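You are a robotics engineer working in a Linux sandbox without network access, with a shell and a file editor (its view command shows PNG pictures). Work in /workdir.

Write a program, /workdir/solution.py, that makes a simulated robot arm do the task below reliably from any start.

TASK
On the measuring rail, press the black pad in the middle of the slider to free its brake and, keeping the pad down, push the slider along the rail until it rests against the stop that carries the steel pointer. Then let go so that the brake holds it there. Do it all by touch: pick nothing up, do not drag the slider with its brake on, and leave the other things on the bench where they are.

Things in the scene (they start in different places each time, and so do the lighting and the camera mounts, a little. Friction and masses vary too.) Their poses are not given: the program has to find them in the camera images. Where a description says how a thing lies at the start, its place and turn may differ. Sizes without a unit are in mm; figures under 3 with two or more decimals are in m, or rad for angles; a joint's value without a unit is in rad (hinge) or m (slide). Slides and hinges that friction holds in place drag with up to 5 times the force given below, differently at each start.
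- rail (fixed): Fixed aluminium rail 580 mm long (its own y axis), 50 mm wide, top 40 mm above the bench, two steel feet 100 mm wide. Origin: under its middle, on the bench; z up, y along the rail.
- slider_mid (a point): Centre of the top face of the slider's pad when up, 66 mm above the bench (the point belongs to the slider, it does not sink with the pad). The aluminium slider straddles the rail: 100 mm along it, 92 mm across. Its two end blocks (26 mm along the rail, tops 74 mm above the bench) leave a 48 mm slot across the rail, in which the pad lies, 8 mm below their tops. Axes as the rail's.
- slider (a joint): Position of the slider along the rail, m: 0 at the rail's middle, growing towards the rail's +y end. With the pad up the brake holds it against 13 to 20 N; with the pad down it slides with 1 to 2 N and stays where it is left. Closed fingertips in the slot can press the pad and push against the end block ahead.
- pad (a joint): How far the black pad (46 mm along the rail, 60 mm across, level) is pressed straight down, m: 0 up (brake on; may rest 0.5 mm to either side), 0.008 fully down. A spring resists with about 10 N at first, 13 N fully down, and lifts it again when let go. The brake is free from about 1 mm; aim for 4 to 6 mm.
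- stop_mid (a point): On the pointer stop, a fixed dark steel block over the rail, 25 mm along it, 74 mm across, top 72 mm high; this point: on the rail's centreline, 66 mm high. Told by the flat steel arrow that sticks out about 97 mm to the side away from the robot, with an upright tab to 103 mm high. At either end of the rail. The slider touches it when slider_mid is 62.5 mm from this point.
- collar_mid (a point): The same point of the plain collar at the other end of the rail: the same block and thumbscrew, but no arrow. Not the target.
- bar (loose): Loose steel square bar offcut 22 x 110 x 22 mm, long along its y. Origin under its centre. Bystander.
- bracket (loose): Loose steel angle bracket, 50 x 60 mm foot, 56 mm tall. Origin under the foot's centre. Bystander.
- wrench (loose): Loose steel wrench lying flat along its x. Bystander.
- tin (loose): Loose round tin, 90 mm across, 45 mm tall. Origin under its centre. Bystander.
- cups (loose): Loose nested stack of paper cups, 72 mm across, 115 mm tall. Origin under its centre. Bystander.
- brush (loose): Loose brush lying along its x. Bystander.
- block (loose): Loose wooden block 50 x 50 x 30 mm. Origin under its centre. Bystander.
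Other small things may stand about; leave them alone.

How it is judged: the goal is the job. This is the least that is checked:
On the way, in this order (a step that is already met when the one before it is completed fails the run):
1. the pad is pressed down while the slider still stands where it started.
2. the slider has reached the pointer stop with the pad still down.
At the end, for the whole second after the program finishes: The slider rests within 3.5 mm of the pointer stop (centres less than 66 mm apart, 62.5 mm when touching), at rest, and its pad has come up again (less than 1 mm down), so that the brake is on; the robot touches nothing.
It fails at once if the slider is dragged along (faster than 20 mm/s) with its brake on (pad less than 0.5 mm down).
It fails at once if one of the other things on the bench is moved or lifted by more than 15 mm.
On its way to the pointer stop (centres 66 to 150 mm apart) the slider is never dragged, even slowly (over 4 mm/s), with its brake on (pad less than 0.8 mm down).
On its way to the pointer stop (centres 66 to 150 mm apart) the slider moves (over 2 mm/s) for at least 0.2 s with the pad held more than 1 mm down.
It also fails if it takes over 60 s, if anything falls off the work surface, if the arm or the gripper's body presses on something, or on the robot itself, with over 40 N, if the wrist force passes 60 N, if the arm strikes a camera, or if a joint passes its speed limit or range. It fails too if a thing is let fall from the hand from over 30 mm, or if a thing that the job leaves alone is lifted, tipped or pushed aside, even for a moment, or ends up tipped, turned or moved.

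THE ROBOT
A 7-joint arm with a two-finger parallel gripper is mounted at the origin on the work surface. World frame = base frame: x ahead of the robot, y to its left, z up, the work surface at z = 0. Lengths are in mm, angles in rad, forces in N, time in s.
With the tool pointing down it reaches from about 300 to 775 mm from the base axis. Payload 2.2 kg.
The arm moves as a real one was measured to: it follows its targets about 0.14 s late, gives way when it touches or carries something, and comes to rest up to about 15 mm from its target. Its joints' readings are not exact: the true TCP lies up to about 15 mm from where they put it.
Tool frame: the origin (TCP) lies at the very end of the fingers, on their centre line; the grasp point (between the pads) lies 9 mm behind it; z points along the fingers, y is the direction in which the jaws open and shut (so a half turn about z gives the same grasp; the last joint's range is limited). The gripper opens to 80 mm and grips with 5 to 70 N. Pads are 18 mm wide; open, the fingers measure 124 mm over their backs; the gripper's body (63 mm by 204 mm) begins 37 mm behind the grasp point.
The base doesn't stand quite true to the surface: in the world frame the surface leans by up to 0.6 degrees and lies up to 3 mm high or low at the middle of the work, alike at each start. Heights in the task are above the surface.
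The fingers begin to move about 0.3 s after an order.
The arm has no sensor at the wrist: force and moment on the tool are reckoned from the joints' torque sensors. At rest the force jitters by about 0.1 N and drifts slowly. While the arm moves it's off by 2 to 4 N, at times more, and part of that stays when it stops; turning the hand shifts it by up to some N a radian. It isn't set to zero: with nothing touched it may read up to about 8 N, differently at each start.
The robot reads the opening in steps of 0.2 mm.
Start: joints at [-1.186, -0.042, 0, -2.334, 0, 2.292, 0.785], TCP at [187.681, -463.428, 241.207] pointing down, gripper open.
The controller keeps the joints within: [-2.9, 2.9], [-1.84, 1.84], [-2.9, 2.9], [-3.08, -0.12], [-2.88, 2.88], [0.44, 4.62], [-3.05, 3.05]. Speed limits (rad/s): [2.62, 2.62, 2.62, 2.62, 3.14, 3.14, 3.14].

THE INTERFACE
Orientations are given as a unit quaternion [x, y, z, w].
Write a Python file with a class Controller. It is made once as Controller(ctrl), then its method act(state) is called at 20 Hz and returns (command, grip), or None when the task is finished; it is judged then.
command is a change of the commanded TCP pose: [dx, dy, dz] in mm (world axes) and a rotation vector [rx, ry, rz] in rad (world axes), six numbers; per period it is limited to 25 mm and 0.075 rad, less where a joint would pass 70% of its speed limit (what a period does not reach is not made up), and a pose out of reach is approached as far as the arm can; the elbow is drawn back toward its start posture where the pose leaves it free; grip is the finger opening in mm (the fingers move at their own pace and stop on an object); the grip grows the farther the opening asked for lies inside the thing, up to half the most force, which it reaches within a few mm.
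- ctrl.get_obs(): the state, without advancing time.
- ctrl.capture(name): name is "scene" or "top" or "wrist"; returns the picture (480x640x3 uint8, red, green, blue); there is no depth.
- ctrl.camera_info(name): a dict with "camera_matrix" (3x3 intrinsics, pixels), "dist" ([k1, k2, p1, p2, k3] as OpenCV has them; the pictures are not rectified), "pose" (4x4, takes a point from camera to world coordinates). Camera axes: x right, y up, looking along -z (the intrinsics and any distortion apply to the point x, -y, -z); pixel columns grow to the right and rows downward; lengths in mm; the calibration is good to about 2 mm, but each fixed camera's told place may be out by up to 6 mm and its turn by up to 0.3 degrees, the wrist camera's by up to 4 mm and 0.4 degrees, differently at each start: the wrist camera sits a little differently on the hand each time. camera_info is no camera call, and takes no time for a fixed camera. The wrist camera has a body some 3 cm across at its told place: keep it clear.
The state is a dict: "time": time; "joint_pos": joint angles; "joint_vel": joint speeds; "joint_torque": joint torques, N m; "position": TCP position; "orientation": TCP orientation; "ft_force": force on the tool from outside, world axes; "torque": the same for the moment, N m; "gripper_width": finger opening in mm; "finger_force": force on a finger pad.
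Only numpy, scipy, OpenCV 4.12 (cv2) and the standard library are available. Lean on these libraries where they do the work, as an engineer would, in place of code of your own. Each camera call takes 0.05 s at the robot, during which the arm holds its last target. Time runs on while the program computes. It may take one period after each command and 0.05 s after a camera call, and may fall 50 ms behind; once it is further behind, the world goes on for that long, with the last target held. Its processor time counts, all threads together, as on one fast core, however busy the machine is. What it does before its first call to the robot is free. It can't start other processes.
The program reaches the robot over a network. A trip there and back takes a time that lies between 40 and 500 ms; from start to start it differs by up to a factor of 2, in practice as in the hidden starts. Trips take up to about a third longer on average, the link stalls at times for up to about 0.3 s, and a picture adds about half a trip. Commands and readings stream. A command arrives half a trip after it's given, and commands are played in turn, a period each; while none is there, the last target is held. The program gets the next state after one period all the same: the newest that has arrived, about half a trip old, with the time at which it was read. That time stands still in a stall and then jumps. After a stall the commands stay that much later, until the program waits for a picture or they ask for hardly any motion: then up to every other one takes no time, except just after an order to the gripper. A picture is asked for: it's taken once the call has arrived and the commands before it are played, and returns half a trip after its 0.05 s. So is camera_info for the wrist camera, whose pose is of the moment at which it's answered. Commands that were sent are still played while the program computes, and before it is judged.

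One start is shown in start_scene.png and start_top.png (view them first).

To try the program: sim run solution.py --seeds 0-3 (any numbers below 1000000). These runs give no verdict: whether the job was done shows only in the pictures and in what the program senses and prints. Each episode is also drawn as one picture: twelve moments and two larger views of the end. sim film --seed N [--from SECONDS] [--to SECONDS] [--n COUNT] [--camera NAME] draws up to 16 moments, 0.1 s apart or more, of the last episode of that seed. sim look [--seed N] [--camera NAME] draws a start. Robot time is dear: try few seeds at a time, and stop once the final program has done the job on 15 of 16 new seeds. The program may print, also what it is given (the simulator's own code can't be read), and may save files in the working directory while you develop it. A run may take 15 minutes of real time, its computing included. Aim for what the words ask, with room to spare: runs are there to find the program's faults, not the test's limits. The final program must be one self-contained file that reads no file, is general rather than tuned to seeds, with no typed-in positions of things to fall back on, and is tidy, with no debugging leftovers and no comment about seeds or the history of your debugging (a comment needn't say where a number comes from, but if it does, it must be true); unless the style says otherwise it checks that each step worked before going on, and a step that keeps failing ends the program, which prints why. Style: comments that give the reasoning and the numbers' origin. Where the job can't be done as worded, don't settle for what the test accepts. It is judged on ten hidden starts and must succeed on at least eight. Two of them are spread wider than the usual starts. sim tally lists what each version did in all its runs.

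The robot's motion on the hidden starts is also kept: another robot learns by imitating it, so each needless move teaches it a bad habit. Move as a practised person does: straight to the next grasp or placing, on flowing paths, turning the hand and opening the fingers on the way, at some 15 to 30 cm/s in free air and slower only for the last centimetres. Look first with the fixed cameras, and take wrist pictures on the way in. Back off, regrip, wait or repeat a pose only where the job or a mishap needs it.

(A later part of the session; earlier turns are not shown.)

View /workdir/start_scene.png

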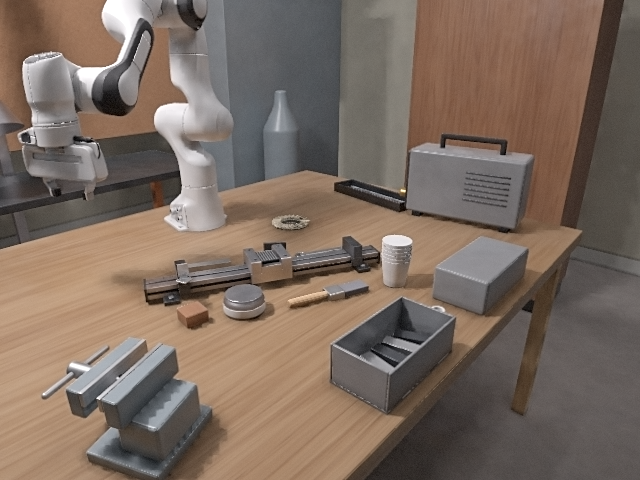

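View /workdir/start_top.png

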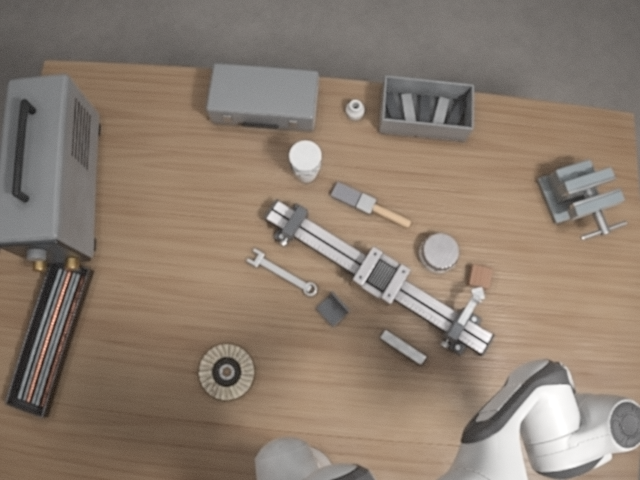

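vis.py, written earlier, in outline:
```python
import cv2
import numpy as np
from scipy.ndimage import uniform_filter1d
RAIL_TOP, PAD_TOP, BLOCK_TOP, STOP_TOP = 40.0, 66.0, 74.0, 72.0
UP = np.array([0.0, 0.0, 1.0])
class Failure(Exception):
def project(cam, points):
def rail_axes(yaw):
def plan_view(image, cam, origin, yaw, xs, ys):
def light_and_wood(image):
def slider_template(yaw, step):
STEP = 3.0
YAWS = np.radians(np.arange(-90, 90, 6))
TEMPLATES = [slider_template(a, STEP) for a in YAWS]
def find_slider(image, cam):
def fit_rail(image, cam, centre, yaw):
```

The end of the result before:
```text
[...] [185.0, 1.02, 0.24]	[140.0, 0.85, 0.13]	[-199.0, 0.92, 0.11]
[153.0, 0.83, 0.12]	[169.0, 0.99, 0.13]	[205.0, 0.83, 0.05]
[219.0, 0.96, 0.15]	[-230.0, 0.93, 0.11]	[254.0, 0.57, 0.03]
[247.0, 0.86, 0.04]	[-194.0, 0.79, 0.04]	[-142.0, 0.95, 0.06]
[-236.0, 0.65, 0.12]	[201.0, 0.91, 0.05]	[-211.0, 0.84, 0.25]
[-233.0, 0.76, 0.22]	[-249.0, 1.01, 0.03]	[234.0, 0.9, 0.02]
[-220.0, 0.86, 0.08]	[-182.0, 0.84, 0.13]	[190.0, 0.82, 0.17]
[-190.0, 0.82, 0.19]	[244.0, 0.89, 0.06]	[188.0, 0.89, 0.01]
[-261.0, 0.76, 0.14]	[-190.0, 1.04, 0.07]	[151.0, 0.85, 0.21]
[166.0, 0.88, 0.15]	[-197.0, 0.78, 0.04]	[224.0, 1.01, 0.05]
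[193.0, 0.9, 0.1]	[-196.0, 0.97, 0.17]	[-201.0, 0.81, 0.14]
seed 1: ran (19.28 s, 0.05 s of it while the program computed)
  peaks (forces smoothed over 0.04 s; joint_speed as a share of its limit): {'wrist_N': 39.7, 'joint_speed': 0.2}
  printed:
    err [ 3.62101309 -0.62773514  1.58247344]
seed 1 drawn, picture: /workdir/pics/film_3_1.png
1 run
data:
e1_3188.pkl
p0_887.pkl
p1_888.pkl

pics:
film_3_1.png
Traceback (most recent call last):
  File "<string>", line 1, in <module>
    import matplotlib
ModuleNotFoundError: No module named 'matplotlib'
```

```bash
cd /workdir; cat > show.py <<'E'
import sys,pickle,numpy as np,cv2
from vis import *
from scipy.spatial.transform import Rotation as Rot
d=pickle.load(open(sys.argv[1],'rb')); ac,al=rail_axes(d['yaw']); B=np.array([ac,al,UP]); c=d['c']*[1,1,0]
np.set_printoptions(precision=1,suppress=True,linewidth=200,floatmode='fixed')
print(d['c'],d['yaw'],d['y'])
R0=Rot.from_matrix(np.c_[ac,-al,-UP])
for i,l in enumerate(d['log']):
    if i%int(sys.argv[2])==0: print(i,'%.2f'%l['time'],l['tag'],'cmd',B@(l['cmd']-c),'pos',B@(l['position']-c),'F',B@l['ft_force'],'rot',B@np.degrees((Rot.from_quat(l['orientation'])*R0.inv()).as_rotvec()),l['gripper_width'])
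ims=[p[0][...,::-1] for p in d['pics']]
while len(ims)%2: ims.append(ims[0]*0)
cv2.imwrite('m.png',np.vstack([np.hstack(ims[i:i+2]) for i in range(0,len(ims),2)]))
E
python3 show.py data/e1_*.pkl 2
```

View /workdir/m.png

View /workdir/pics/film_3_1.png

```text
[542.0  36.0  74.0] 0.4298852665728118 -254.0
0 0.00 go cmd [-529.6 -306.0  240.7] pos [-530.2 -306.3  240.8] F [-1.6 -2.5 -0.6] rot [  0.0   0.0 -92.6] 80.456
2 0.44 go cmd [-525.1 -303.4  239.7] pos [-530.2 -306.3  240.8] F [-1.7 -2.5 -0.7] rot [  0.0   0.0 -92.6] 80.456
4 0.53 go cmd [-516.5 -298.4  237.8] pos [-530.2 -306.3  240.8] F [-1.7 -2.3 -0.7] rot [  0.0   0.0 -92.6] 80.456
6 0.62 go cmd [-504.0 -291.2  235.0] pos [-530.2 -306.3  240.8] F [-1.7 -2.6 -0.6] rot [  0.0   0.0 -92.6] 80.456
8 0.74 go cmd [-488.1 -282.0  231.5] pos [-530.0 -306.2  240.7] F [-2.8 -2.1 -0.6] rot [  0.1   0.1 -92.6] 80.456
10 0.83 go cmd [-469.1 -271.0  227.4] pos [-527.9 -305.4  239.7] F [-0.7 -1.7 -0.3] rot [  0.2   0.2 -92.3] 80.456
12 0.93 go cmd [-447.4 -258.5  222.6] pos [-522.1 -303.0  237.1] F [-1.3 -0.3 -0.4] rot [  0.4   0.4 -91.4] 77.744
14 1.02 go cmd [-423.3 -244.6  217.3] pos [-512.2 -299.5  232.9] F [-1.6 -3.6 -0.1] rot [  0.7   0.8 -89.7] 69.608
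16 1.12 go cmd [-397.3 -229.5  211.5] pos [-495.9 -293.5  226.8] F [ 1.6 -2.5 -1.0] rot [  0.9   1.1 -87.1] 58.986
18 1.23 go cmd [-369.6 -213.5  205.4] pos [-475.3 -284.3  220.8] F [-0.5 -1.1 -1.6] rot [  1.0   1.3 -83.7] 48.138
20 1.32 go cmd [-340.6 -196.8  199.1] pos [-455.4 -274.1  216.3] F [ 0.5 -3.1 -0.7] rot [  0.9   1.5 -80.3] 39.098
22 1.41 go cmd [-310.8 -179.5  192.5] pos [-435.9 -263.2  212.4] F [ 0.4 -2.3 -1.7] rot [  0.8   1.6 -77.0] 30.736
24 1.53 go cmd [-280.4 -162.0  185.8] pos [-404.7 -245.0  206.7] F [ 2.2  0.4 -0.4] rot [  0.6   1.6 -71.7] 18.08
26 1.64 go cmd [-249.8 -144.3  179.0] pos [-375.1 -227.3  201.1] F [1.0 0.2 0.1] rot [  0.6   1.6 -66.7] 7.457999999999999
28 1.74 go cmd [-219.4 -126.8  172.3] pos [-346.1 -209.6  195.3] F [ 0.6 -1.6 -1.0] rot [  0.5   1.5 -61.7] 0.9039999999999999
30 1.82 go cmd [-189.6 -109.5  165.8] pos [-321.2 -194.3  190.3] F [ 2.1 -0.4 -0.9] rot [  0.4   1.4 -57.5] 0.45199999999999996
32 1.93 go cmd [-160.6  -92.8  159.4] pos [-289.3 -173.3  185.0] F [ 3.8 -0.1 -2.1] rot [  0.2   1.3 -51.8] 0.45199999999999996
34 2.03 go cmd [-133.0  -76.8  153.3] pos [-260.9 -153.6  181.9] F [ 4.2  1.6 -1.0] rot [ -0.2   1.1 -46.7] 0.45199999999999996
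36 2.13 go cmd [-106.9  -61.8  147.6] pos [-233.6 -134.4  178.8] F [ 2.6  2.7 -1.1] rot [ -0.5   0.8 -41.6] 0.45199999999999996
38 2.23 go cmd [-82.8 -47.9 142.3] pos [-207.2 -114.3  173.6] F [ 4.1  0.5 -0.7] rot [ -0.6   0.5 -36.7] 0.45199999999999996
40 2.33 go cmd [-61.1 -35.3 137.5] pos [-180.7  -94.6  167.6] F [ 4.5  1.7 -1.0] rot [ -0.4   0.2 -31.9] 0.45199999999999996
42 2.43 go cmd [-42.2 -24.4 133.3] pos [-154.5  -77.3  162.0] F [ 3.4  3.6 -1.2] rot [ -0.4   0.1 -27.0] 0.45199999999999996
44 2.53 go cmd [-26.2 -15.2 129.8] pos [-128.9  -62.1  156.6] F [ 3.2  3.6 -1.7] rot [ -0.4   0.1 -22.2] 0.45199999999999996
46 2.63 go cmd [-13.8  -8.0 127.0] pos [-104.6  -48.4  151.1] F [ 3.4  4.9 -0.1] rot [ -0.3   0.1 -17.8] 0.45199999999999996
48 2.74 go cmd [ -5.1  -2.9 125.1] pos [-80.1 -35.1 145.1] F [ 4.3  3.1 -1.3] rot [ -0.2   0.1 -13.6] 0.45199999999999996
50 2.83 go cmd [ -0.6  -0.3 124.1] pos [-60.9 -24.6 140.2] F [ 3.7  6.1 -0.8] rot [ -0.1  -0.0 -10.4] 0.45199999999999996
52 2.93 wait cmd [  0.0   0.0 124.0] pos [-42.1 -13.9 135.3] F [3.4 5.7 0.6] rot [ 0.1 -0.2 -7.4] 0.45199999999999996
54 3.03 wait cmd [  0.0   0.0 124.0] pos [-26.5  -5.0 131.1] F [ 6.3  5.5 -1.2] rot [ 0.4 -0.5 -4.9] 0.45199999999999996
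56 3.13 wait cmd [  0.0   0.0 124.0] pos [-14.7   1.2 127.6] F [ 5.1  6.3 -0.1] rot [ 0.6 -0.7 -3.1] 0.45199999999999996
58 3.23 wait cmd [  0.0   0.0 124.0] pos [ -7.1   4.4 124.9] F [ 4.8  5.3 -1.3] rot [ 0.7 -0.8 -1.9] 0.45199999999999996
60 3.33 wait cmd [  0.0   0.0 124.0] pos [ -3.7   4.9 123.4] F [ 3.3  6.4 -0.1] rot [ 0.7 -0.8 -1.4] 0.45199999999999996
62 3.42 wait cmd [  0.0   0.0 124.0] pos [ -2.8   3.8 122.7] F [3.7 6.8 0.1] rot [ 0.6 -0.7 -1.1] 0.45199999999999996
64 3.53 down cmd [  0.0  -0.0 123.5] pos [ -3.0   2.1 122.4] F [ 6.0  6.6 -1.8] rot [ 0.3 -0.6 -0.9] 0.45199999999999996
66 4.32 down cmd [  0.3  -0.2 120.1] pos [ -3.1   0.2 121.2] F [ 3.8  7.8 -1.9] rot [-0.3 -0.3 -0.4] 0.45199999999999996
68 4.42 down cmd [  0.7  -0.5 114.3] pos [ -3.1   0.2 121.2] F [ 3.5  7.9 -2.1] rot [-0.3 -0.3 -0.4] 0.45199999999999996
70 4.52 down cmd [  1.2  -0.8 106.9] pos [ -3.1   0.2 121.2] F [ 3.5  8.0 -2.4] rot [-0.3 -0.3 -0.4] 0.45199999999999996
72 4.61 down cmd [ 1.8 -1.2 99.1] pos [ -3.3  -0.1 121.1] F [ 3.0  7.9 -1.3] rot [-0.4 -0.3 -0.4] 0.45199999999999996
74 4.71 down cmd [ 2.3 -1.6 91.7] pos [ -3.8  -0.7 120.4] F [ 3.8  7.1 -1.8] rot [-0.5 -0.2 -0.4] 0.45199999999999996
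76 4.82 down cmd [ 2.8 -1.9 85.9] pos [ -5.0  -0.7 117.6] F [5.0 5.7 0.3] rot [-0.5  0.2 -0.4] 0.45199999999999996
78 4.88 down cmd [ 3.0 -2.1 82.5] pos [ -5.6  -0.5 114.6] F [3.9 4.6 1.2] rot [-0.5  0.4 -0.4] 0.45199999999999996
80 5.02 press cmd [ 3.0 -2.1 81.0] pos [ -5.9  -0.0 105.7] F [5.3 5.4 1.5] rot [-0.4  0.5 -0.3] 0.45199999999999996
82 5.11 press cmd [ 3.0 -2.1 79.0] pos [-5.8  0.0 98.3] F [4.4 6.5 1.2] rot [-0.2  0.5 -0.4] 0.45199999999999996
84 5.20 press cmd [ 3.0 -2.1 77.0] pos [-5.4 -0.1 91.2] F [ 5.1  6.2 -0.1] rot [-0.1  0.5 -0.4] 0.45199999999999996
86 5.30 press cmd [ 3.0 -2.1 75.0] pos [-4.9 -0.5 85.1] F [ 3.3  6.0 -0.3] rot [-0.1  0.6 -0.4] 0.45199999999999996
88 5.39 press cmd [ 3.0 -2.1 73.0] pos [-4.4 -0.9 81.6] F [4.0 5.2 0.1] rot [-0.1  0.6 -0.4] 0.45199999999999996
90 5.51 press cmd [ 3.0 -2.1 71.0] pos [-3.8 -1.4 79.4] F [ 3.3  5.3 -0.0] rot [-0.2  0.7 -0.3] 0.45199999999999996
92 5.61 press cmd [ 3.0 -2.1 69.0] pos [-3.7 -1.5 78.9] F [-1.8  8.0  9.1] rot [-0.3  0.7 -0.2] 0.45199999999999996
94 5.71 press cmd [ 3.0 -2.1 67.0] pos [-3.6 -1.5 78.8] F [-2.5  7.8 10.2] rot [-0.3  0.7 -0.2] 0.45199999999999996
96 5.81 press cmd [ 3.0 -2.1 65.0] pos [-3.6 -1.5 78.8] F [-3.1  7.6 11.7] rot [-0.3  0.7 -0.1] 0.45199999999999996
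98 5.92 press cmd [ 3.0 -2.1 63.0] pos [-3.6 -1.5 78.8] F [-3.5  8.0 13.0] rot [-0.4  0.8 -0.1] 0.45199999999999996
100 6.01 press cmd [ 3.0 -2.1 61.6] pos [-3.6 -1.5 78.8] F [-4.1  8.4 14.0] rot [-0.4  0.8 -0.1] 0.45199999999999996
102 6.12 press cmd [ 3.0 -2.1 60.8] pos [-3.6 -1.5 78.8] F [-4.2  8.5 15.4] rot [-0.4  0.8 -0.1] 0.45199999999999996
104 6.21 press cmd [ 3.0 -2.1 60.0] pos [-3.6 -1.4 78.7] F [-5.1  8.9 16.7] rot [-0.4  0.8 -0.1] 0.45199999999999996
106 6.31 press cmd [ 3.0 -2.1 59.2] pos [-3.6 -1.4 78.7] F [-5.8  9.3 17.9] rot [-0.4  0.8 -0.1] 0.45199999999999996
108 6.38 press cmd [ 3.0 -2.1 58.4] pos [-3.6 -1.4 78.7] F [-6.2  9.6 18.1] rot [-0.5  0.8 -0.0] 0.45199999999999996
110 6.50 press cmd [ 3.0 -2.1 57.6] pos [-3.6 -1.4 78.7] F [-6.3  9.5 18.7] rot [-0.5  0.8 -0.0] 0.45199999999999996
112 6.61 press cmd [ 3.0 -2.1 56.8] pos [-3.6 -1.4 78.7] F [-6.3  9.7 19.3] rot [-0.5  0.9 -0.0] 0.45199999999999996
114 6.71 press cmd [ 3.0 -2.1 56.0] pos [-3.6 -1.4 78.7] F [-6.6 10.0 20.0] rot [-0.4  0.9 -0.0] 0.45199999999999996
116 6.80 press cmd [ 3.0 -2.1 55.2] pos [-3.6 -1.4 78.7] F [-6.7  9.9 20.3] rot [-0.4  0.9 -0.0] 0.45199999999999996
118 6.91 press cmd [ 3.0 -2.1 54.4] pos [-3.6 -1.4 78.7] F [-6.9 10.0 21.1] rot [-0.4  0.9 -0.0] 0.45199999999999996
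120 7.01 press cmd [ 3.0 -2.1 53.6] pos [-3.6 -1.4 78.7] F [-6.8  9.9 21.8] rot [-0.4  0.9 -0.0] 0.45199999999999996
122 7.10 press cmd [ 3.0 -2.1 52.8] pos [-3.6 -1.4 78.7] F [-7.2  9.9 22.1] rot [-0.4  0.9 -0.0] 0.45199999999999996
124 7.21 press cmd [ 3.0 -2.1 52.0] pos [-3.6 -1.4 78.7] F [-7.6 10.0 22.8] rot [-0.4  0.9  0.0] 0.45199999999999996
126 7.31 press cmd [ 3.0 -2.1 51.2] pos [-3.5 -1.4 78.7] F [-7.7 10.3 23.5] rot [-0.4  0.9  0.0] 0.45199999999999996
128 7.41 press cmd [ 3.0 -2.1 50.4] pos [-3.5 -1.4 78.7] F [-8.2 10.1 24.1] rot [-0.4  0.9  0.0] 0.45199999999999996
130 7.51 press cmd [ 3.0 -2.1 49.6] pos [-3.5 -1.4 78.6] F [-8.7 10.4 24.6] rot [-0.4  0.9  0.0] 0.45199999999999996
132 7.60 press cmd [ 3.0 -2.1 48.8] pos [-3.5 -1.4 78.6] F [-8.7 10.6 25.0] rot [-0.4  0.9  0.0] 0.45199999999999996
134 7.71 press cmd [ 3.0 -2.1 48.0] pos [-3.5 -1.4 78.6] F [-8.7 10.6 25.6] rot [-0.4  0.9  0.0] 0.45199999999999996
136 7.80 press cmd [ 3.0 -2.1 47.2] pos [-3.5 -1.4 78.6] F [-9.0 10.5 26.5] rot [-0.4  0.9  0.0] 0.45199999999999996
138 7.90 press cmd [ 3.0 -2.1 46.4] pos [-3.5 -1.4 78.6] F [-9.2 10.5 26.7] rot [-0.4  0.9  0.0] 0.45199999999999996
140 8.02 press cmd [ 3.0 -2.1 45.6] pos [-3.5 -1.3 78.6] F [-9.3 10.3 27.7] rot [-0.4  0.9  0.0] 0.45199999999999996
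142 8.12 press cmd [ 3.0 -2.1 44.8] pos [-3.5 -1.3 78.6] F [-9.8 10.5 28.4] rot [-0.4  0.9  0.1] 0.45199999999999996
144 8.22 press cmd [ 3.0 -2.1 44.0] pos [-3.5 -1.3 78.6] F [-9.7 10.7 28.6] rot [-0.4  0.9  0.1] 0.45199999999999996
146 8.28 press cmd [ 3.0 -2.1 43.2] pos [-3.5 -1.4 78.6] F [-10.0  10.7  29.2] rot [-0.4  0.9  0.1] 0.45199999999999996
148 8.42 press cmd [ 3.0 -2.1 42.4] pos [-3.5 -1.4 78.6] F [-10.4  10.7  30.0] rot [-0.4  0.9  0.1] 0.45199999999999996
150 8.51 press cmd [ 3.0 -2.1 41.6] pos [-3.5 -1.3 78.5] F [-10.7  10.7  30.6] rot [-0.4  0.9  0.1] 0.45199999999999996
152 8.61 press cmd [ 3.0 -2.1 40.8] pos [-3.5 -1.3 78.5] F [-10.9  11.1  31.1] rot [-0.3  0.9  0.1] 0.45199999999999996
154 8.71 press cmd [ 3.0 -2.1 40.0] pos [-3.5 -1.3 78.5] F [-11.3  10.9  31.6] rot [-0.3  0.9  0.1] 0.45199999999999996
156 8.81 press cmd [ 3.0 -2.1 39.2] pos [-3.5 -1.3 78.5] F [-11.3  11.4  32.2] rot [-0.3  0.9  0.1] 0.45199999999999996
158 8.92 press cmd [ 3.0 -2.1 38.4] pos [-3.5 -1.3 78.5] F [-11.9  11.5  32.9] rot [-0.3  0.9  0.1] 0.45199999999999996
160 9.01 press cmd [ 3.0 -2.1 37.6] pos [-3.5 -1.3 78.5] F [-12.1  11.5  33.2] rot [-0.3  0.9  0.1] 0.45199999999999996
162 9.11 press cmd [ 3.0 -2.1 36.8] pos [-3.5 -1.3 78.5] F [-12.3  11.2  33.7] rot [-0.3  0.8  0.1] 0.45199999999999996
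164 9.21 hold cmd [ 3.0 -2.1 36.8] pos [-3.5 -1.3 78.5] F [-12.6  11.4  34.5] rot [-0.3  0.8  0.1] 0.45199999999999996
166 9.31 hold cmd [ 3.0 -2.1 36.8] pos [-3.5 -1.3 78.5] F [-12.6  11.8  34.9] rot [-0.3  0.8  0.1] 0.45199999999999996
168 9.41 hold cmd [ 3.0 -2.1 36.8] pos [-3.5 -1.3 78.5] F [-12.9  11.8  35.6] rot [-0.3  0.8  0.1] 0.45199999999999996
170 9.51 hold cmd [ 3.0 -2.1 36.8] pos [-3.5 -1.3 78.5] F [-13.0  11.6  35.7] rot [-0.3  0.8  0.1] 0.45199999999999996
172 9.62 hold cmd [ 3.0 -2.1 36.8] pos [-3.5 -1.3 78.4] F [-12.8  11.8  35.9] rot [-0.3  0.8  0.1] 0.45199999999999996
174 10.38 slide cmd [ 3.0 -2.8 36.8] pos [-3.5 -1.3 78.5] F [-13.1  11.7  35.8] rot [-0.3  0.8  0.1] 0.45199999999999996
176 10.48 slide cmd [ 3.0 -4.8 36.8] pos [-3.5 -1.3 78.4] F [-13.1  11.7  35.9] rot [-0.3  0.8  0.1] 0.45199999999999996
178 10.58 slide cmd [ 3.0 -8.0 36.8] pos [-3.5 -1.3 78.5] F [-13.1  11.5  35.8] rot [-0.3  0.8  0.1] 0.45199999999999996
180 10.68 slide cmd [  3.0 -12.4  36.8] pos [-3.5 -1.3 78.4] F [-13.1  11.7  35.7] rot [-0.3  0.8  0.1] 0.45199999999999996
182 10.78 slide cmd [  3.0 -17.7  36.8] pos [-3.5 -1.3 78.5] F [-12.4  12.0  35.6] rot [-0.2  0.8  0.1] 0.45199999999999996
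184 10.88 slide cmd [  3.0 -24.1  36.8] pos [-3.5 -1.4 78.4] F [-11.1  12.5  35.1] rot [-0.2  0.8  0.1] 0.45199999999999996
186 10.98 slide cmd [  3.0 -31.3  36.8] pos [-3.5 -1.4 78.5] F [-10.6  14.2  34.0] rot [-0.1  0.8  0.2] 0.45199999999999996
188 11.09 slide cmd [  3.0 -39.2  36.8] pos [-3.5 -1.5 78.5] F [-9.1 16.0 32.4] rot [0.0 0.7 0.3] 0.45199999999999996
190 11.18 slide cmd [  3.0 -47.8  36.8] pos [-3.5 -1.6 78.5] F [-7.8 17.3 31.4] rot [0.1 0.7 0.3] 0.45199999999999996
192 11.28 slide cmd [  3.0 -56.9  36.8] pos [-3.5 -1.7 78.5] F [-7.8 18.6 28.9] rot [0.3 0.6 0.4] 0.45199999999999996
194 11.38 slide cmd [  3.0 -66.5  36.8] pos [-3.5 -1.9 78.5] F [-6.6 21.7 28.9] rot [0.4 0.6 0.5] 0.45199999999999996
196 11.49 slide cmd [  3.0 -76.5  36.8] pos [-3.4 -2.2 78.5] F [-7.9 25.3 29.9] rot [0.6 0.5 0.7] 0.45199999999999996
198 11.58 slide cmd [  3.0 -86.8  36.8] pos [-3.3 -2.5 78.5] F [-7.0 28.4 29.1] rot [0.8 0.4 0.9] 0.45199999999999996
200 11.69 slide cmd [  3.0 -97.3  36.8] pos [-3.3 -5.5 78.5] F [-9.0 28.9 27.4] rot [1.0 0.5 1.0] 0.45199999999999996
202 11.79 slide cmd [   3.0 -107.8   36.8] pos [ -3.4 -12.1  78.4] F [-9.5 29.7 28.4] rot [1.1 0.6 1.0] 0.45199999999999996
204 11.88 slide cmd [   3.0 -118.4   36.8] pos [ -3.5 -20.7  78.3] F [-6.7 29.5 27.3] rot [1.2 0.7 1.0] 0.45199999999999996
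206 11.99 slide cmd [   3.0 -128.9   36.8] pos [ -3.6 -32.5  78.3] F [-8.1 29.3 26.7] rot [1.3 0.7 1.0] 0.45199999999999996
208 12.07 slide cmd [   3.0 -139.1   36.8] pos [ -3.7 -40.9  78.2] F [-8.1 27.9 29.2] rot [1.4 0.8 0.9] 0.45199999999999996
210 12.18 slide cmd [   3.0 -149.1   36.8] pos [ -3.9 -53.9  78.1] F [-8.4 29.1 27.2] rot [1.5 0.8 0.9] 0.45199999999999996
212 12.28 slide cmd [   3.0 -158.7   36.8] pos [ -4.0 -64.7  78.1] F [-8.6 29.9 29.3] rot [1.6 0.9 0.8] 0.45199999999999996
214 12.38 slide cmd [   3.0 -167.9   36.8] pos [ -4.1 -74.5  78.0] F [-9.2 29.8 27.0] rot [1.7 1.0 0.8] 0.45199999999999996
216 12.49 slide cmd [   3.0 -176.5   36.8] pos [ -4.2 -86.7  78.0] F [-8.0 29.7 27.6] rot [1.8 1.1 0.8] 0.45199999999999996
218 12.58 slide cmd [   3.0 -184.4   36.8] pos [ -4.4 -96.2  77.9] F [-7.2 30.8 28.0] rot [1.9 1.2 0.8] 0.45199999999999996
220 12.68 slide cmd [   3.0 -191.6   36.8] pos [  -4.5 -105.4   77.8] F [-7.2 30.0 28.6] rot [1.9 1.3 0.8] 0.45199999999999996
222 12.78 slide cmd [   3.0 -197.9   36.8] pos [  -4.6 -115.9   77.8] F [-9.2 29.9 26.0] rot [2.0 1.3 0.7] 0.45199999999999996
224 12.88 slide cmd [   3.0 -203.3   36.8] pos [  -4.7 -124.4   77.7] F [-8.2 29.2 27.1] rot [2.1 1.4 0.7] 0.45199999999999996
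226 12.96 slide cmd [   3.0 -207.7   36.8] pos [  -4.8 -131.7   77.7] F [-6.9 28.8 27.6] rot [2.1 1.5 0.7] 0.45199999999999996
228 13.08 slide cmd [   3.0 -210.9   36.8] pos [  -4.9 -141.7   77.7] F [-7.3 29.6 26.9] rot [2.2 1.5 0.7] 0.45199999999999996
230 13.18 slide cmd [   3.0 -212.9   36.8] pos [  -5.0 -148.8   77.6] F [-9.2 29.0 26.8] rot [2.3 1.6 0.6] 0.45199999999999996
232 13.28 slide cmd [   3.0 -213.6   36.8] pos [  -5.1 -155.1   77.6] F [-6.3 29.6 28.2] rot [2.3 1.7 0.6] 0.45199999999999996
234 13.38 hold2 cmd [   3.0 -213.6   36.8] pos [  -5.1 -160.0   77.6] F [-7.7 27.7 28.0] rot [2.4 1.7 0.6] 0.45199999999999996
236 13.49 hold2 cmd [   3.0 -213.6   36.8] pos [  -5.2 -164.9   77.5] F [-7.8 29.4 28.9] rot [2.4 1.8 0.6] 0.45199999999999996
238 13.57 hold2 cmd [   3.0 -213.6   36.8] pos [  -5.2 -167.5   77.5] F [-8.9 28.1 27.0] rot [2.4 1.8 0.6] 0.45199999999999996
240 13.68 hold2 cmd [   3.0 -213.6   36.8] pos [  -5.2 -169.4   77.5] F [-8.1 28.2 27.7] rot [2.5 1.8 0.6] 0.45199999999999996
242 13.79 hold2 cmd [   3.0 -213.6   36.8] pos [  -5.2 -170.1   77.5] F [-7.6 29.3 26.1] rot [2.5 1.8 0.5] 0.45199999999999996
244 13.88 hold2 cmd [   3.0 -213.6   36.8] pos [  -5.2 -170.1   77.5] F [-7.6 29.1 26.3] rot [2.5 1.8 0.5] 0.45199999999999996
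246 13.98 hold2 cmd [   3.0 -213.6   36.8] pos [  -5.2 -170.1   77.5] F [-7.7 29.2 26.3] rot [2.5 1.8 0.5] 0.45199999999999996
248 14.74 up cmd [   3.0 -213.5   37.3] pos [  -5.2 -170.1   77.5] F [-7.8 29.3 26.4] rot [2.5 1.8 0.6] 0.45199999999999996
250 14.85 up cmd [   3.0 -213.3   38.8] pos [  -5.2 -170.1   77.5] F [-7.7 29.4 26.3] rot [2.5 1.8 0.5] 0.45199999999999996
252 14.96 up cmd [   3.0 -213.0   41.1] pos [  -5.2 -170.1   77.5] F [-7.5 29.3 26.1] rot [2.5 1.8 0.6] 0.45199999999999996
254 15.06 up cmd [   3.0 -212.5   44.1] pos [  -5.2 -170.1   77.5] F [-7.5 29.3 26.1] rot [2.5 1.8 0.6] 0.45199999999999996
256 15.16 up cmd [   3.0 -212.0   47.7] pos [  -5.2 -170.1   77.5] F [-7.6 29.2 25.8] rot [2.5 1.8 0.6] 0.45199999999999996
258 15.27 up cmd [   3.0 -211.4   51.9] pos [  -5.2 -170.1   77.5] F [-7.4 29.1 24.7] rot [2.5 1.8 0.6] 0.45199999999999996
260 15.35 up cmd [   3.0 -210.8   56.5] pos [  -5.2 -170.1   77.6] F [-7.0 28.6 23.7] rot [2.5 1.9 0.6] 0.45199999999999996
262 15.47 up cmd [   3.0 -210.1   61.4] pos [  -5.2 -170.1   77.6] F [-6.3 27.4 21.4] rot [2.5 1.9 0.5] 0.45199999999999996
264 15.53 up cmd [   3.0 -209.3   66.6] pos [  -5.2 -170.1   77.6] F [-6.4 27.2 20.1] rot [2.5 1.9 0.6] 0.45199999999999996
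266 15.66 up cmd [   3.0 -208.6   71.8] pos [  -3.8 -174.1   77.6] F [ 1.0 16.1 10.2] rot [2.1 1.5 0.4] 0.45199999999999996
268 15.76 up cmd [   3.0 -207.8   77.0] pos [  -1.9 -186.8   74.1] F [ 6.0  6.9 -0.5] rot [ 1.1  0.7 -0.1] 0.45199999999999996
270 15.86 up cmd [   3.0 -207.1   82.2] pos [  -2.0 -197.4   68.3] F [-2.7 12.2  9.1] rot [ 0.7  0.5 -0.4] 0.45199999999999996
272 15.96 up cmd [   3.0 -206.4   87.1] pos [  -1.9 -200.0   69.2] F [-3.6 12.5  9.7] rot [ 0.6  0.4 -0.6] 0.45199999999999996
274 16.06 up cmd [   3.0 -205.7   91.7] pos [  -0.9 -200.9   71.8] F [ 2.1  4.7 -0.1] rot [ 0.5  0.3 -0.6] 0.45199999999999996
276 16.16 up cmd [   3.0 -205.1   95.9] pos [  -0.3 -201.5   72.5] F [ 1.8  6.9 -1.1] rot [ 0.5  0.3 -0.6] 0.45199999999999996
278 16.27 up cmd [   3.0 -204.6   99.5] pos [  -0.2 -201.5   72.6] F [ 1.1  7.9 -0.9] rot [ 0.5  0.3 -0.6] 0.45199999999999996
280 16.36 up cmd [   3.0 -204.2  102.5] pos [  -0.2 -201.5   72.7] F [ 1.9  7.6 -2.8] rot [ 0.5  0.3 -0.6] 0.45199999999999996
282 16.46 up cmd [   3.0 -203.9  104.8] pos [   0.1 -201.6   73.8] F [ 2.7  7.8 -3.0] rot [ 0.5  0.3 -0.6] 0.45199999999999996
284 16.53 up cmd [   3.0 -203.7  106.3] pos [   0.6 -201.6   75.8] F [ 3.1  9.4 -2.7] rot [ 0.5  0.3 -0.5] 0.45199999999999996
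286 16.66 up cmd [   3.0 -203.6  106.8] pos [   2.5 -202.7   82.3] F [3.0 5.9 0.1] rot [ 0.2 -0.0 -0.5] 0.45199999999999996
288 16.75 hold3 cmd [   3.0 -203.6  106.8] pos [   4.4 -204.2   88.9] F [ 3.7  5.8 -0.7] rot [ 0.0 -0.3 -0.5] 0.45199999999999996
290 16.86 hold3 cmd [   3.0 -203.6  106.8] pos [   5.2 -204.8   95.1] F [ 5.4  7.5 -0.7] rot [-0.1 -0.5 -0.5] 0.45199999999999996
292 16.96 hold3 cmd [   3.0 -203.6  106.8] pos [   5.4 -205.0   98.3] F [ 3.1  6.0 -0.6] rot [-0.1 -0.5 -0.5] 0.45199999999999996
294 17.06 hold3 cmd [   3.0 -203.6  106.8] pos [   5.5 -205.0   99.5] F [2.9 5.1 0.2] rot [-0.1 -0.5 -0.5] 0.45199999999999996
296 17.17 hold3 cmd [   3.0 -203.6  106.8] pos [   5.4 -205.0   99.5] F [3.1 5.9 0.1] rot [-0.1 -0.5 -0.5] 0.45199999999999996
```

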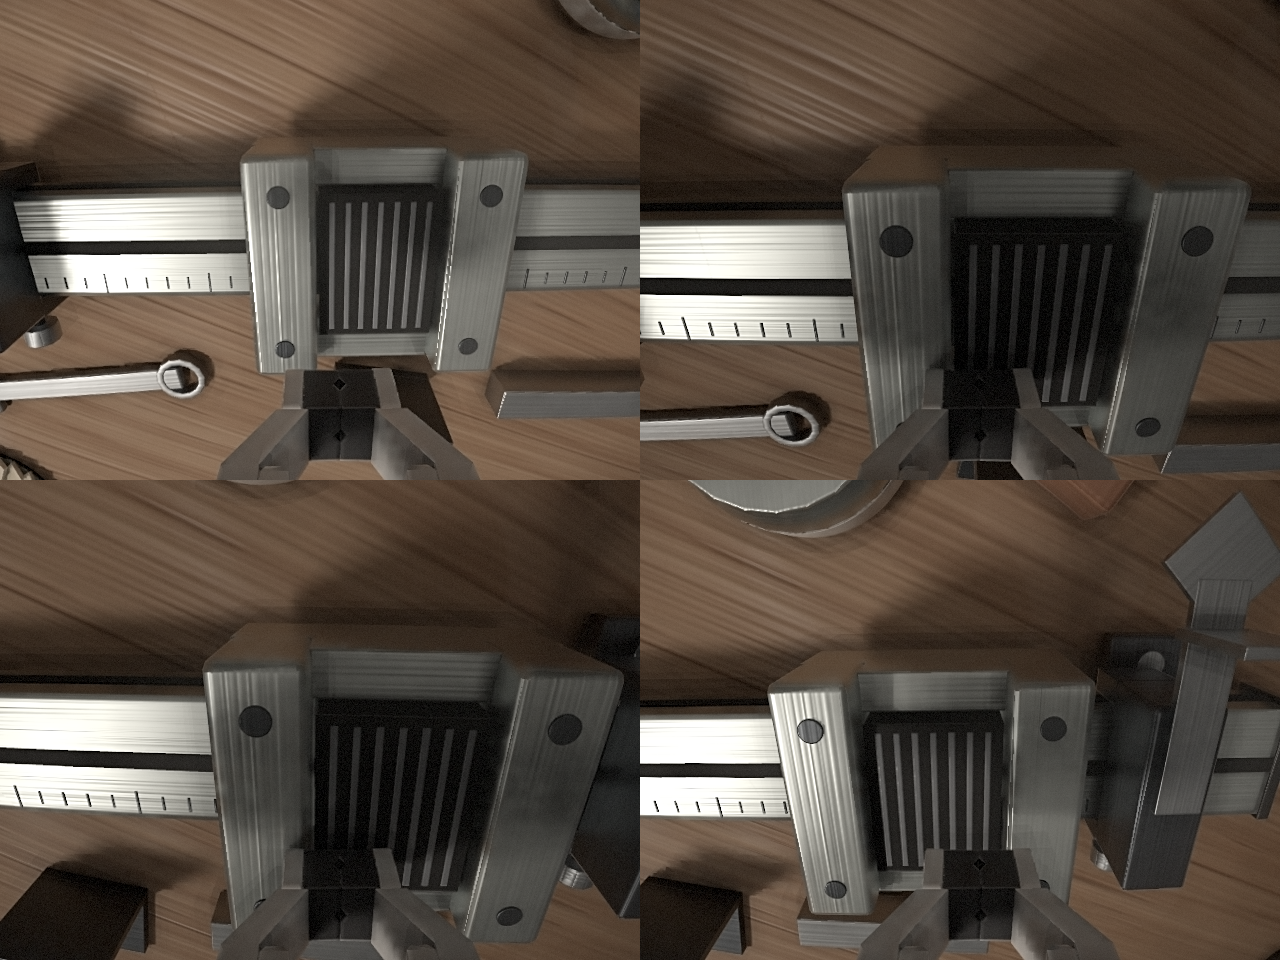

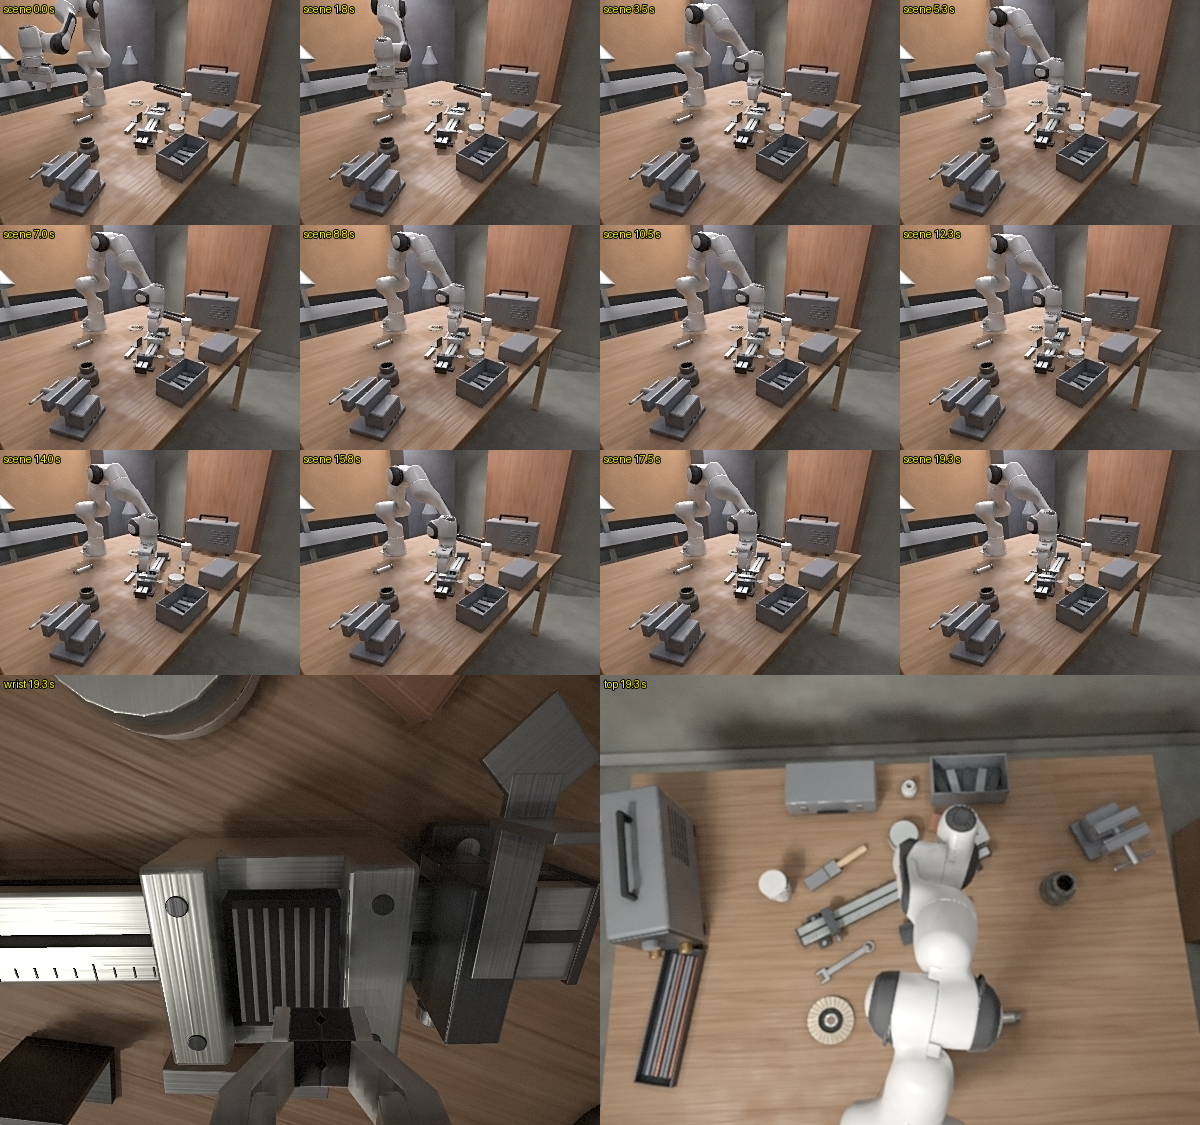

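```bash
cd /workdir; cat > kin.py <<'E'
import numpy as np
DH=[(0,.333,0),(0,0,-1),(0,.316,1),(.0825,0,1),(-.0825,.384,-1),(0,0,1),(.088,0,1)]
def frames(q):
    T=np.eye(4); out=[]
    for (a,d,al),t in zip(DH,q):
        ca,sa=np.cos(al*np.pi/2),np.sin(al*np.pi/2); c,s=np.cos(t),np.sin(t)
        T=T@np.array([[c,-s,0,a],[s*ca,c*ca,-sa,-d*sa],[s*sa,c*sa,ca,d*ca],[0,0,0,1]]); out.append(T)
    return out
def jac(q,L):
    F=frames(q); p=F[-1][:3,3]+F[-1][:3,2]*L
    return np.array([np.r_[np.cross(T[:3,2],p-T[:3,3]),T[:3,2]] for T in F]).T,p
E
cat > t3.py <<'E'
import pickle,glob
from kin import *; from vis import *
from scipy.spatial.transform import Rotation as Rot
np.set_printoptions(precision=3,suppress=True,linewidth=200)
d=pickle.load(open(glob.glob('data/e1_*')[0],'rb')); ac,al=rail_axes(d['yaw']); B=np.array([ac,al,UP])
l=d['log'][130]; q=l['joint_pos']; F=frames(q)[-1]; print(q,F[:3,:3].T@(l['position']/1e3-F[:3,3]))
L=(F[:3,:3].T@(l['position']/1e3-F[:3,3]))[2]
J,_=jac(q,L)
for kx in (400,750):
  for Lx in (.107,L):
    Jf,_=jac(q,Lx)
    Kp=np.diag([40,30,50,25,35,25,10])+Jf.T@np.diag([kx]*3+[15]*3)@Jf
    C=J[:3]@np.linalg.inv(Kp)@J[:3].T*1e3
    print(kx,Lx);print(B@np.linalg.inv(C)@B.T)
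p=pickle.load(open('data/p1_888.pkl','rb'))
for im,info,st,tag in [(0,p['wrist_info'],p['st'],0)]+d['pics']:
    T=np.eye(4);T[:3,:3]=Rot.from_quat(st['orientation']).as_matrix();T[:3,3]=st['position']
    H=np.linalg.inv(T)@info['pose']; print(H[:3,3],Rot.from_matrix(H[:3,:3]).as_rotvec())
im,info,st,tag=d['pics'][0]
v=[plan_view(im,info,np.r_[d['c'][:2],z]-al*12,d['yaw'],np.arange(-70,70,.2),np.arange(-70,70,.2)) for z in (74,78)]
cv2.imwrite('m.png',np.hstack(v)[...,::-1])
cv2.imwrite('m2.png',cv2.resize((255*(im[330:480,220:480,::-1]/255.)**.6).astype(np.uint8),None,fx=4,fy=4))
E
python3 t3.py
```

View /workdir/m.png

View /workdir/m2.png

```text
[-0.036  0.39   0.094 -2.244 -0.096  2.62   0.49 ] [-0.    -0.     0.219]
400 0.107
[[ 0.519 -0.039 -0.184]
 [-0.039  0.457  0.085]
 [-0.184  0.085  0.647]]
400 0.2192
[[ 0.658 -0.065 -0.169]
 [-0.065  0.511  0.067]
 [-0.169  0.067  0.644]]
750 0.107
[[ 0.727 -0.015 -0.196]
 [-0.015  0.742  0.099]
 [-0.196  0.099  0.999]]
750 0.2192
[[ 1.008 -0.065 -0.169]
 [-0.065  0.861  0.067]
 [-0.169  0.067  0.994]]
[ 78.865  -9.711 -92.19 ] [2.023 2.021 0.373]
[ 78.867  -9.71  -92.189] [2.023 2.021 0.373]
[ 78.866  -9.714 -92.186] [2.023 2.021 0.373]
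[ 78.86   -9.71  -92.185] [2.023 2.021 0.373]
[ 78.863  -9.706 -92.191] [2.023 2.021 0.373]
```

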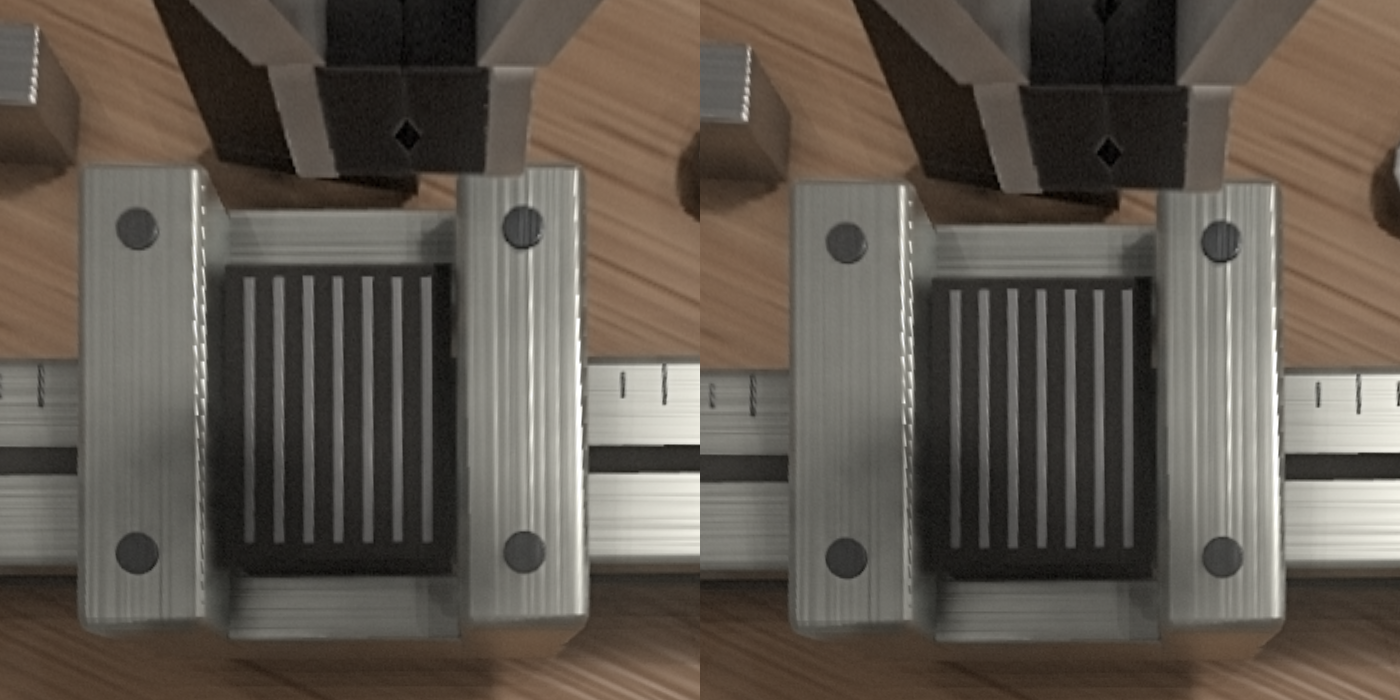

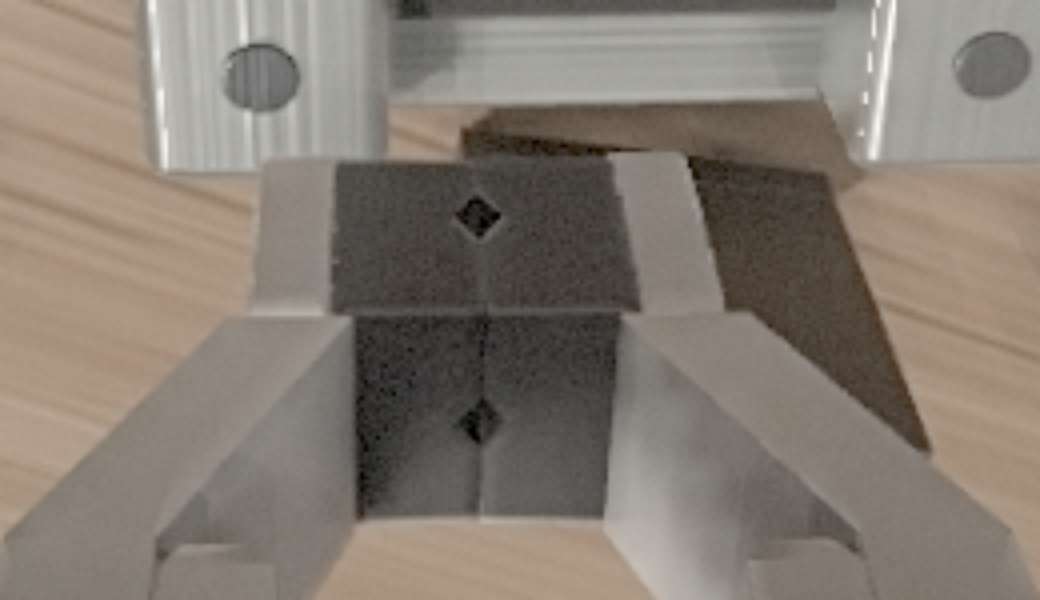

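```bash
cd /workdir; cat > t4.py <<'E'
import pickle,glob
from kin import *; from vis import *
from scipy.spatial.transform import Rotation as Rot
np.set_printoptions(precision=2,suppress=True,linewidth=200)
d=pickle.load(open(glob.glob('data/e1_*')[0],'rb')); ac,al=rail_axes(d['yaw']); B=np.array([ac,al,UP]);log=d['log']
R0=Rot.from_matrix(np.c_[ac,-al,-UP])
def tau(i,j,kx,Lx):
    l=log[i];q=l['joint_pos'];J,_=jac(q,.2192);Jf,_=jac(q,Lx)
    e=np.r_[(log[j]['cmd']-l['position'])/1e3,(R0*Rot.from_quat(l['orientation']).inv()).as_rotvec()]
    dq=np.linalg.pinv(J)@e
    return (np.diag([40,30,50,25,35,25,10])+Jf.T@np.diag([kx]*3+[15]*3)@Jf)@dq
def meas(i): return -jac(log[i]['joint_pos'],.2192)[0].T@np.r_[log[i]['ft_force'],log[i]['torque']]
for a,b in ((106,174),(174,248),(66,174),(66,248),(66,296)):
    print(a,b,'meas',meas(b)-meas(a))
    ja={106:100,66:60}.get(a,a); jb=b-2
    for kx in (0,400,750):
        for Lx in (.107,.2192): print(kx,Lx,tau(b,jb,kx,Lx)-tau(a,ja,kx,Lx))
E
python3 t4.py
```

```text
106 174 meas [ 0.16  6.13  0.26 -0.55  0.06  2.09  0.06]
0 0.107 [ 0.    1.66 -0.11  0.16  0.    1.32  0.1 ]
0 0.2192 [ 0.    1.66 -0.11  0.16  0.    1.32  0.1 ]
400 0.107 [ 0.04  7.02 -0.05 -3.27 -0.01  0.46  0.1 ]
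400 0.2192 [-0.04  6.98 -0.14 -3.23  0.    0.47  0.1 ]
750 0.107 [ 0.07 11.7   0.   -6.27 -0.01 -0.29  0.1 ]
750 0.2192 [-0.07 11.63 -0.16 -6.19  0.01 -0.28  0.1 ]
174 248 meas [ -8.58  -6.97 -10.2    7.2   -2.87   4.92   0.08]
0 0.107 [-1.01  0.25 -1.34  2.45 -0.64  0.45 -0.13]
0 0.2192 [-1.01  0.25 -1.34  2.45 -0.64  0.45 -0.13]
400 0.107 [-8.13  0.08 -8.14  5.07 -0.69  1.54 -0.13]
400 0.2192 [-8.76 -1.36 -9.53  6.89 -1.61  2.96 -0.13]
750 0.107 [-14.35  -0.06 -14.09   7.36  -0.72   2.49  -0.13]
750 0.2192 [-15.54  -2.77 -16.7   10.77  -2.46   5.15  -0.13]
66 174 meas [ 1.33 12.83  0.92 -0.89  0.08  4.32  0.  ]
0 0.107 [-0.07  2.86 -0.35  0.52 -0.05  3.16  0.28]
0 0.2192 [-0.07  2.86 -0.35  0.52 -0.05  3.16  0.28]
400 0.107 [-0.06 12.3  -0.57 -5.4  -0.06  1.68  0.28]
400 0.2192 [ 0.08 12.01 -0.4  -4.89 -0.04  1.94  0.28]
750 0.107 [ -0.05  20.56  -0.76 -10.58  -0.07   0.38   0.28]
750 0.2192 [ 0.22 20.02 -0.44 -9.63 -0.03  0.87  0.28]
66 248 meas [-7.25  5.86 -9.29  6.31 -2.79  9.24  0.09]
0 0.107 [-1.12  3.13 -1.7   2.99 -0.69  3.6   0.13]
0 0.2192 [-1.12  3.13 -1.7   2.99 -0.69  3.6   0.13]
400 0.107 [-8.36 12.38 -8.86 -0.27 -0.74  3.21  0.13]
400 0.2192 [ -8.85  10.64 -10.09   2.07  -1.66   4.91   0.13]
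750 0.107 [-14.71  20.48 -15.12  -3.12  -0.77   2.88   0.13]
750 0.2192 [-15.62  17.21 -17.44   1.26  -2.5    6.05   0.13]
66 296 meas [ 0.52  1.32  0.62 -0.36 -0.25  0.38 -0.15]
0 0.107 [ 0.14 -0.6  -0.31 -0.54 -0.5  -0.06  0.06]
0 0.2192 [ 0.14 -0.6  -0.31 -0.54 -0.5  -0.06  0.06]
400 0.107 [ 0.05 -1.71 -0.47 -0.57 -0.49 -0.13  0.06]
400 0.2192 [-0.14 -1.46 -0.68 -0.83 -0.52 -0.4   0.06]
750 0.107 [-0.03 -2.68 -0.6  -0.59 -0.49 -0.2   0.06]
750 0.2192 [-0.39 -2.2  -1.01 -1.08 -0.53 -0.7   0.06]
```

```bash
cd /workdir; cat > wr.py <<'E'
from vis import *
SCREWS = np.array([[x, y] for x in (-31.0, 31.0) for y in (-37.0, 37.0)])
def ring_response(light, radius):
    light = cv2.GaussianBlur(np.log(light + 10), None, 1.0)
    gx, gy = cv2.Sobel(light, -1, 1, 0, scale=1 / 8), cv2.Sobel(light, -1, 0, 1, scale=1 / 8)
    norm = gx * gx + gy * gy + 0.02 ** 2
    y, x = np.mgrid[-12:13, -12:13].astype(np.float32)
    ring = np.exp(-(np.hypot(x, y) - radius) ** 2 / 2)
    ring /= ring.sum()
    twice = 2 * np.arctan2(y, x)
    return (cv2.filter2D((gx * gx - gy * gy) / norm, -1, ring * np.cos(twice))
            + cv2.filter2D(2 * gx * gy / norm, -1, ring * np.sin(twice)))

def find_screws(image, cam, guess, yaw):
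    step, reach = 0.5, 90
    grid = np.arange(-reach, reach + step, step)
    light, _ = light_and_wood(plan_view(image, cam, guess, yaw, grid, grid))
    rings = ring_response(light, 4 / step)
    wide = cv2.dilate(rings, np.ones((5, 5)))
    m, n = 100, len(grid)
    best = (-np.inf,)
    for scale in np.arange(0.84, 1.19, 0.02):
        for turn in np.radians(np.arange(-4, 4.1, 1)):
            c, s = np.cos(turn), np.sin(turn)
            spots = np.rint(scale / step * SCREWS @ [[c, s], [-s, c]]).astype(int)
            total = sum(wide[m + i:n - m + i, m + j:n - m + j] for i, j in spots)
            _, score, _, (col, row) = cv2.minMaxLoc(total)
            if score > best[0]:
                best = (score, spots + [m + row, m + col])
    seen, strength = [], []
    for i, j in best[1]:
        _, peak, _, (col, row) = cv2.minMaxLoc(rings[i - 3:i + 4, j - 3:j + 4])
        i, j = i + row - 3, j + col - 3
        w = np.maximum(rings[i - 2:i + 3, j - 2:j + 3] - 0.6 * peak, 1e-6)
        seen.append([grid[i - 2:i + 3] @ w.sum(axis=1) / w.sum(), grid[j - 2:j + 3] @ w.sum(axis=0) / w.sum()])
        strength.append(peak)
    good = np.array(strength) > 0.3
    model, seen = SCREWS[good] @ [1, 1j], np.array(seen)[good] @ [1, 1j]
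    gain, shift = np.polyfit(model, seen, 1)
    across, along = rail_axes(yaw)
    eye = cam["pose"][:3, 3]
    centre = eye + (guess + shift.real * across + shift.imag * along - eye) / abs(gain)
    return centre, yaw + np.angle(gain), np.round(strength,2), np.abs(gain*model+shift-seen).max()

def fingertip_offset(image, cam, tcp, rot):
    ys, zs = np.arange(-22, 22.01, 0.25), np.arange(-15, -3, 0.5)
    grid = np.stack(np.broadcast_arrays(9.0, ys[None, :], zs[:, None]), axis=-1)
    uv = project(cam, tcp + grid @ rot.T).astype(np.float32)
    light, _ = light_and_wood(cv2.remap(image, uv, None, cv2.INTER_LINEAR))
    slope = np.gradient(cv2.GaussianBlur(np.log(light + 10), None, 1.5), axis=1)
    slope = np.median(slope, axis=0)
    best = max((np.sqrt(max(-slope[i - w], 0) * max(slope[i + w], 0)), ys[i], w/4) for i in range(len(ys) // 2 - 28, len(ys) // 2 + 29) for w in range(28, 44))
    return best
E
cat > t5.py <<'E'
import pickle,glob,time
from wr import *
from scipy.spatial.transform import Rotation as Rot
np.set_printoptions(precision=2,suppress=True,linewidth=200)
d=pickle.load(open(glob.glob('data/e1_*')[0],'rb')); ac,al=rail_axes(d['yaw']); B=np.array([ac,al,UP])
for im,info,st,tag in d['pics']:
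    t=time.process_time()
    c,y,s,r=find_screws(im,info,np.r_[st['position'][:2],77],d['yaw'])
    print(B@(c-d['c']*[1,1,0]),np.degrees(y-d['yaw']),s,r,fingertip_offset(im,info,st['position'],Rot.from_quat(st['orientation']).as_matrix()),time.process_time()-t)
E
python3 t5.py
```

```text
[ 10.9  -15.04  79.87] 0.14720861059878199 [0.92 0.83 0.93 0.89] 0.19024101137015936 (np.float32(0.18762821), np.float64(-3.5), 9.25) 0.10310364299999986
[ 10.38 -14.5   79.49] 0.05625157985705132 [0.83 0.19 0.9  0.86] 0.263407837715579 (np.float32(0.25166237), np.float64(-3.5), 9.25) 0.10478122600000006
[   8.46 -182.99   79.35] -0.07792848018402855 [0.82 0.25 0.88 0.88] 0.180224675526781 (np.float32(0.23958157), np.float64(-3.5), 9.25) 0.08834799100000001
[   8.33 -188.68   79.55] 0.1295435321008993 [0.28 0.8  0.91 0.72] 0.11190833447284892 (np.float32(0.20824838), np.float64(-3.25), 9.25) 0.07577741400000004
```

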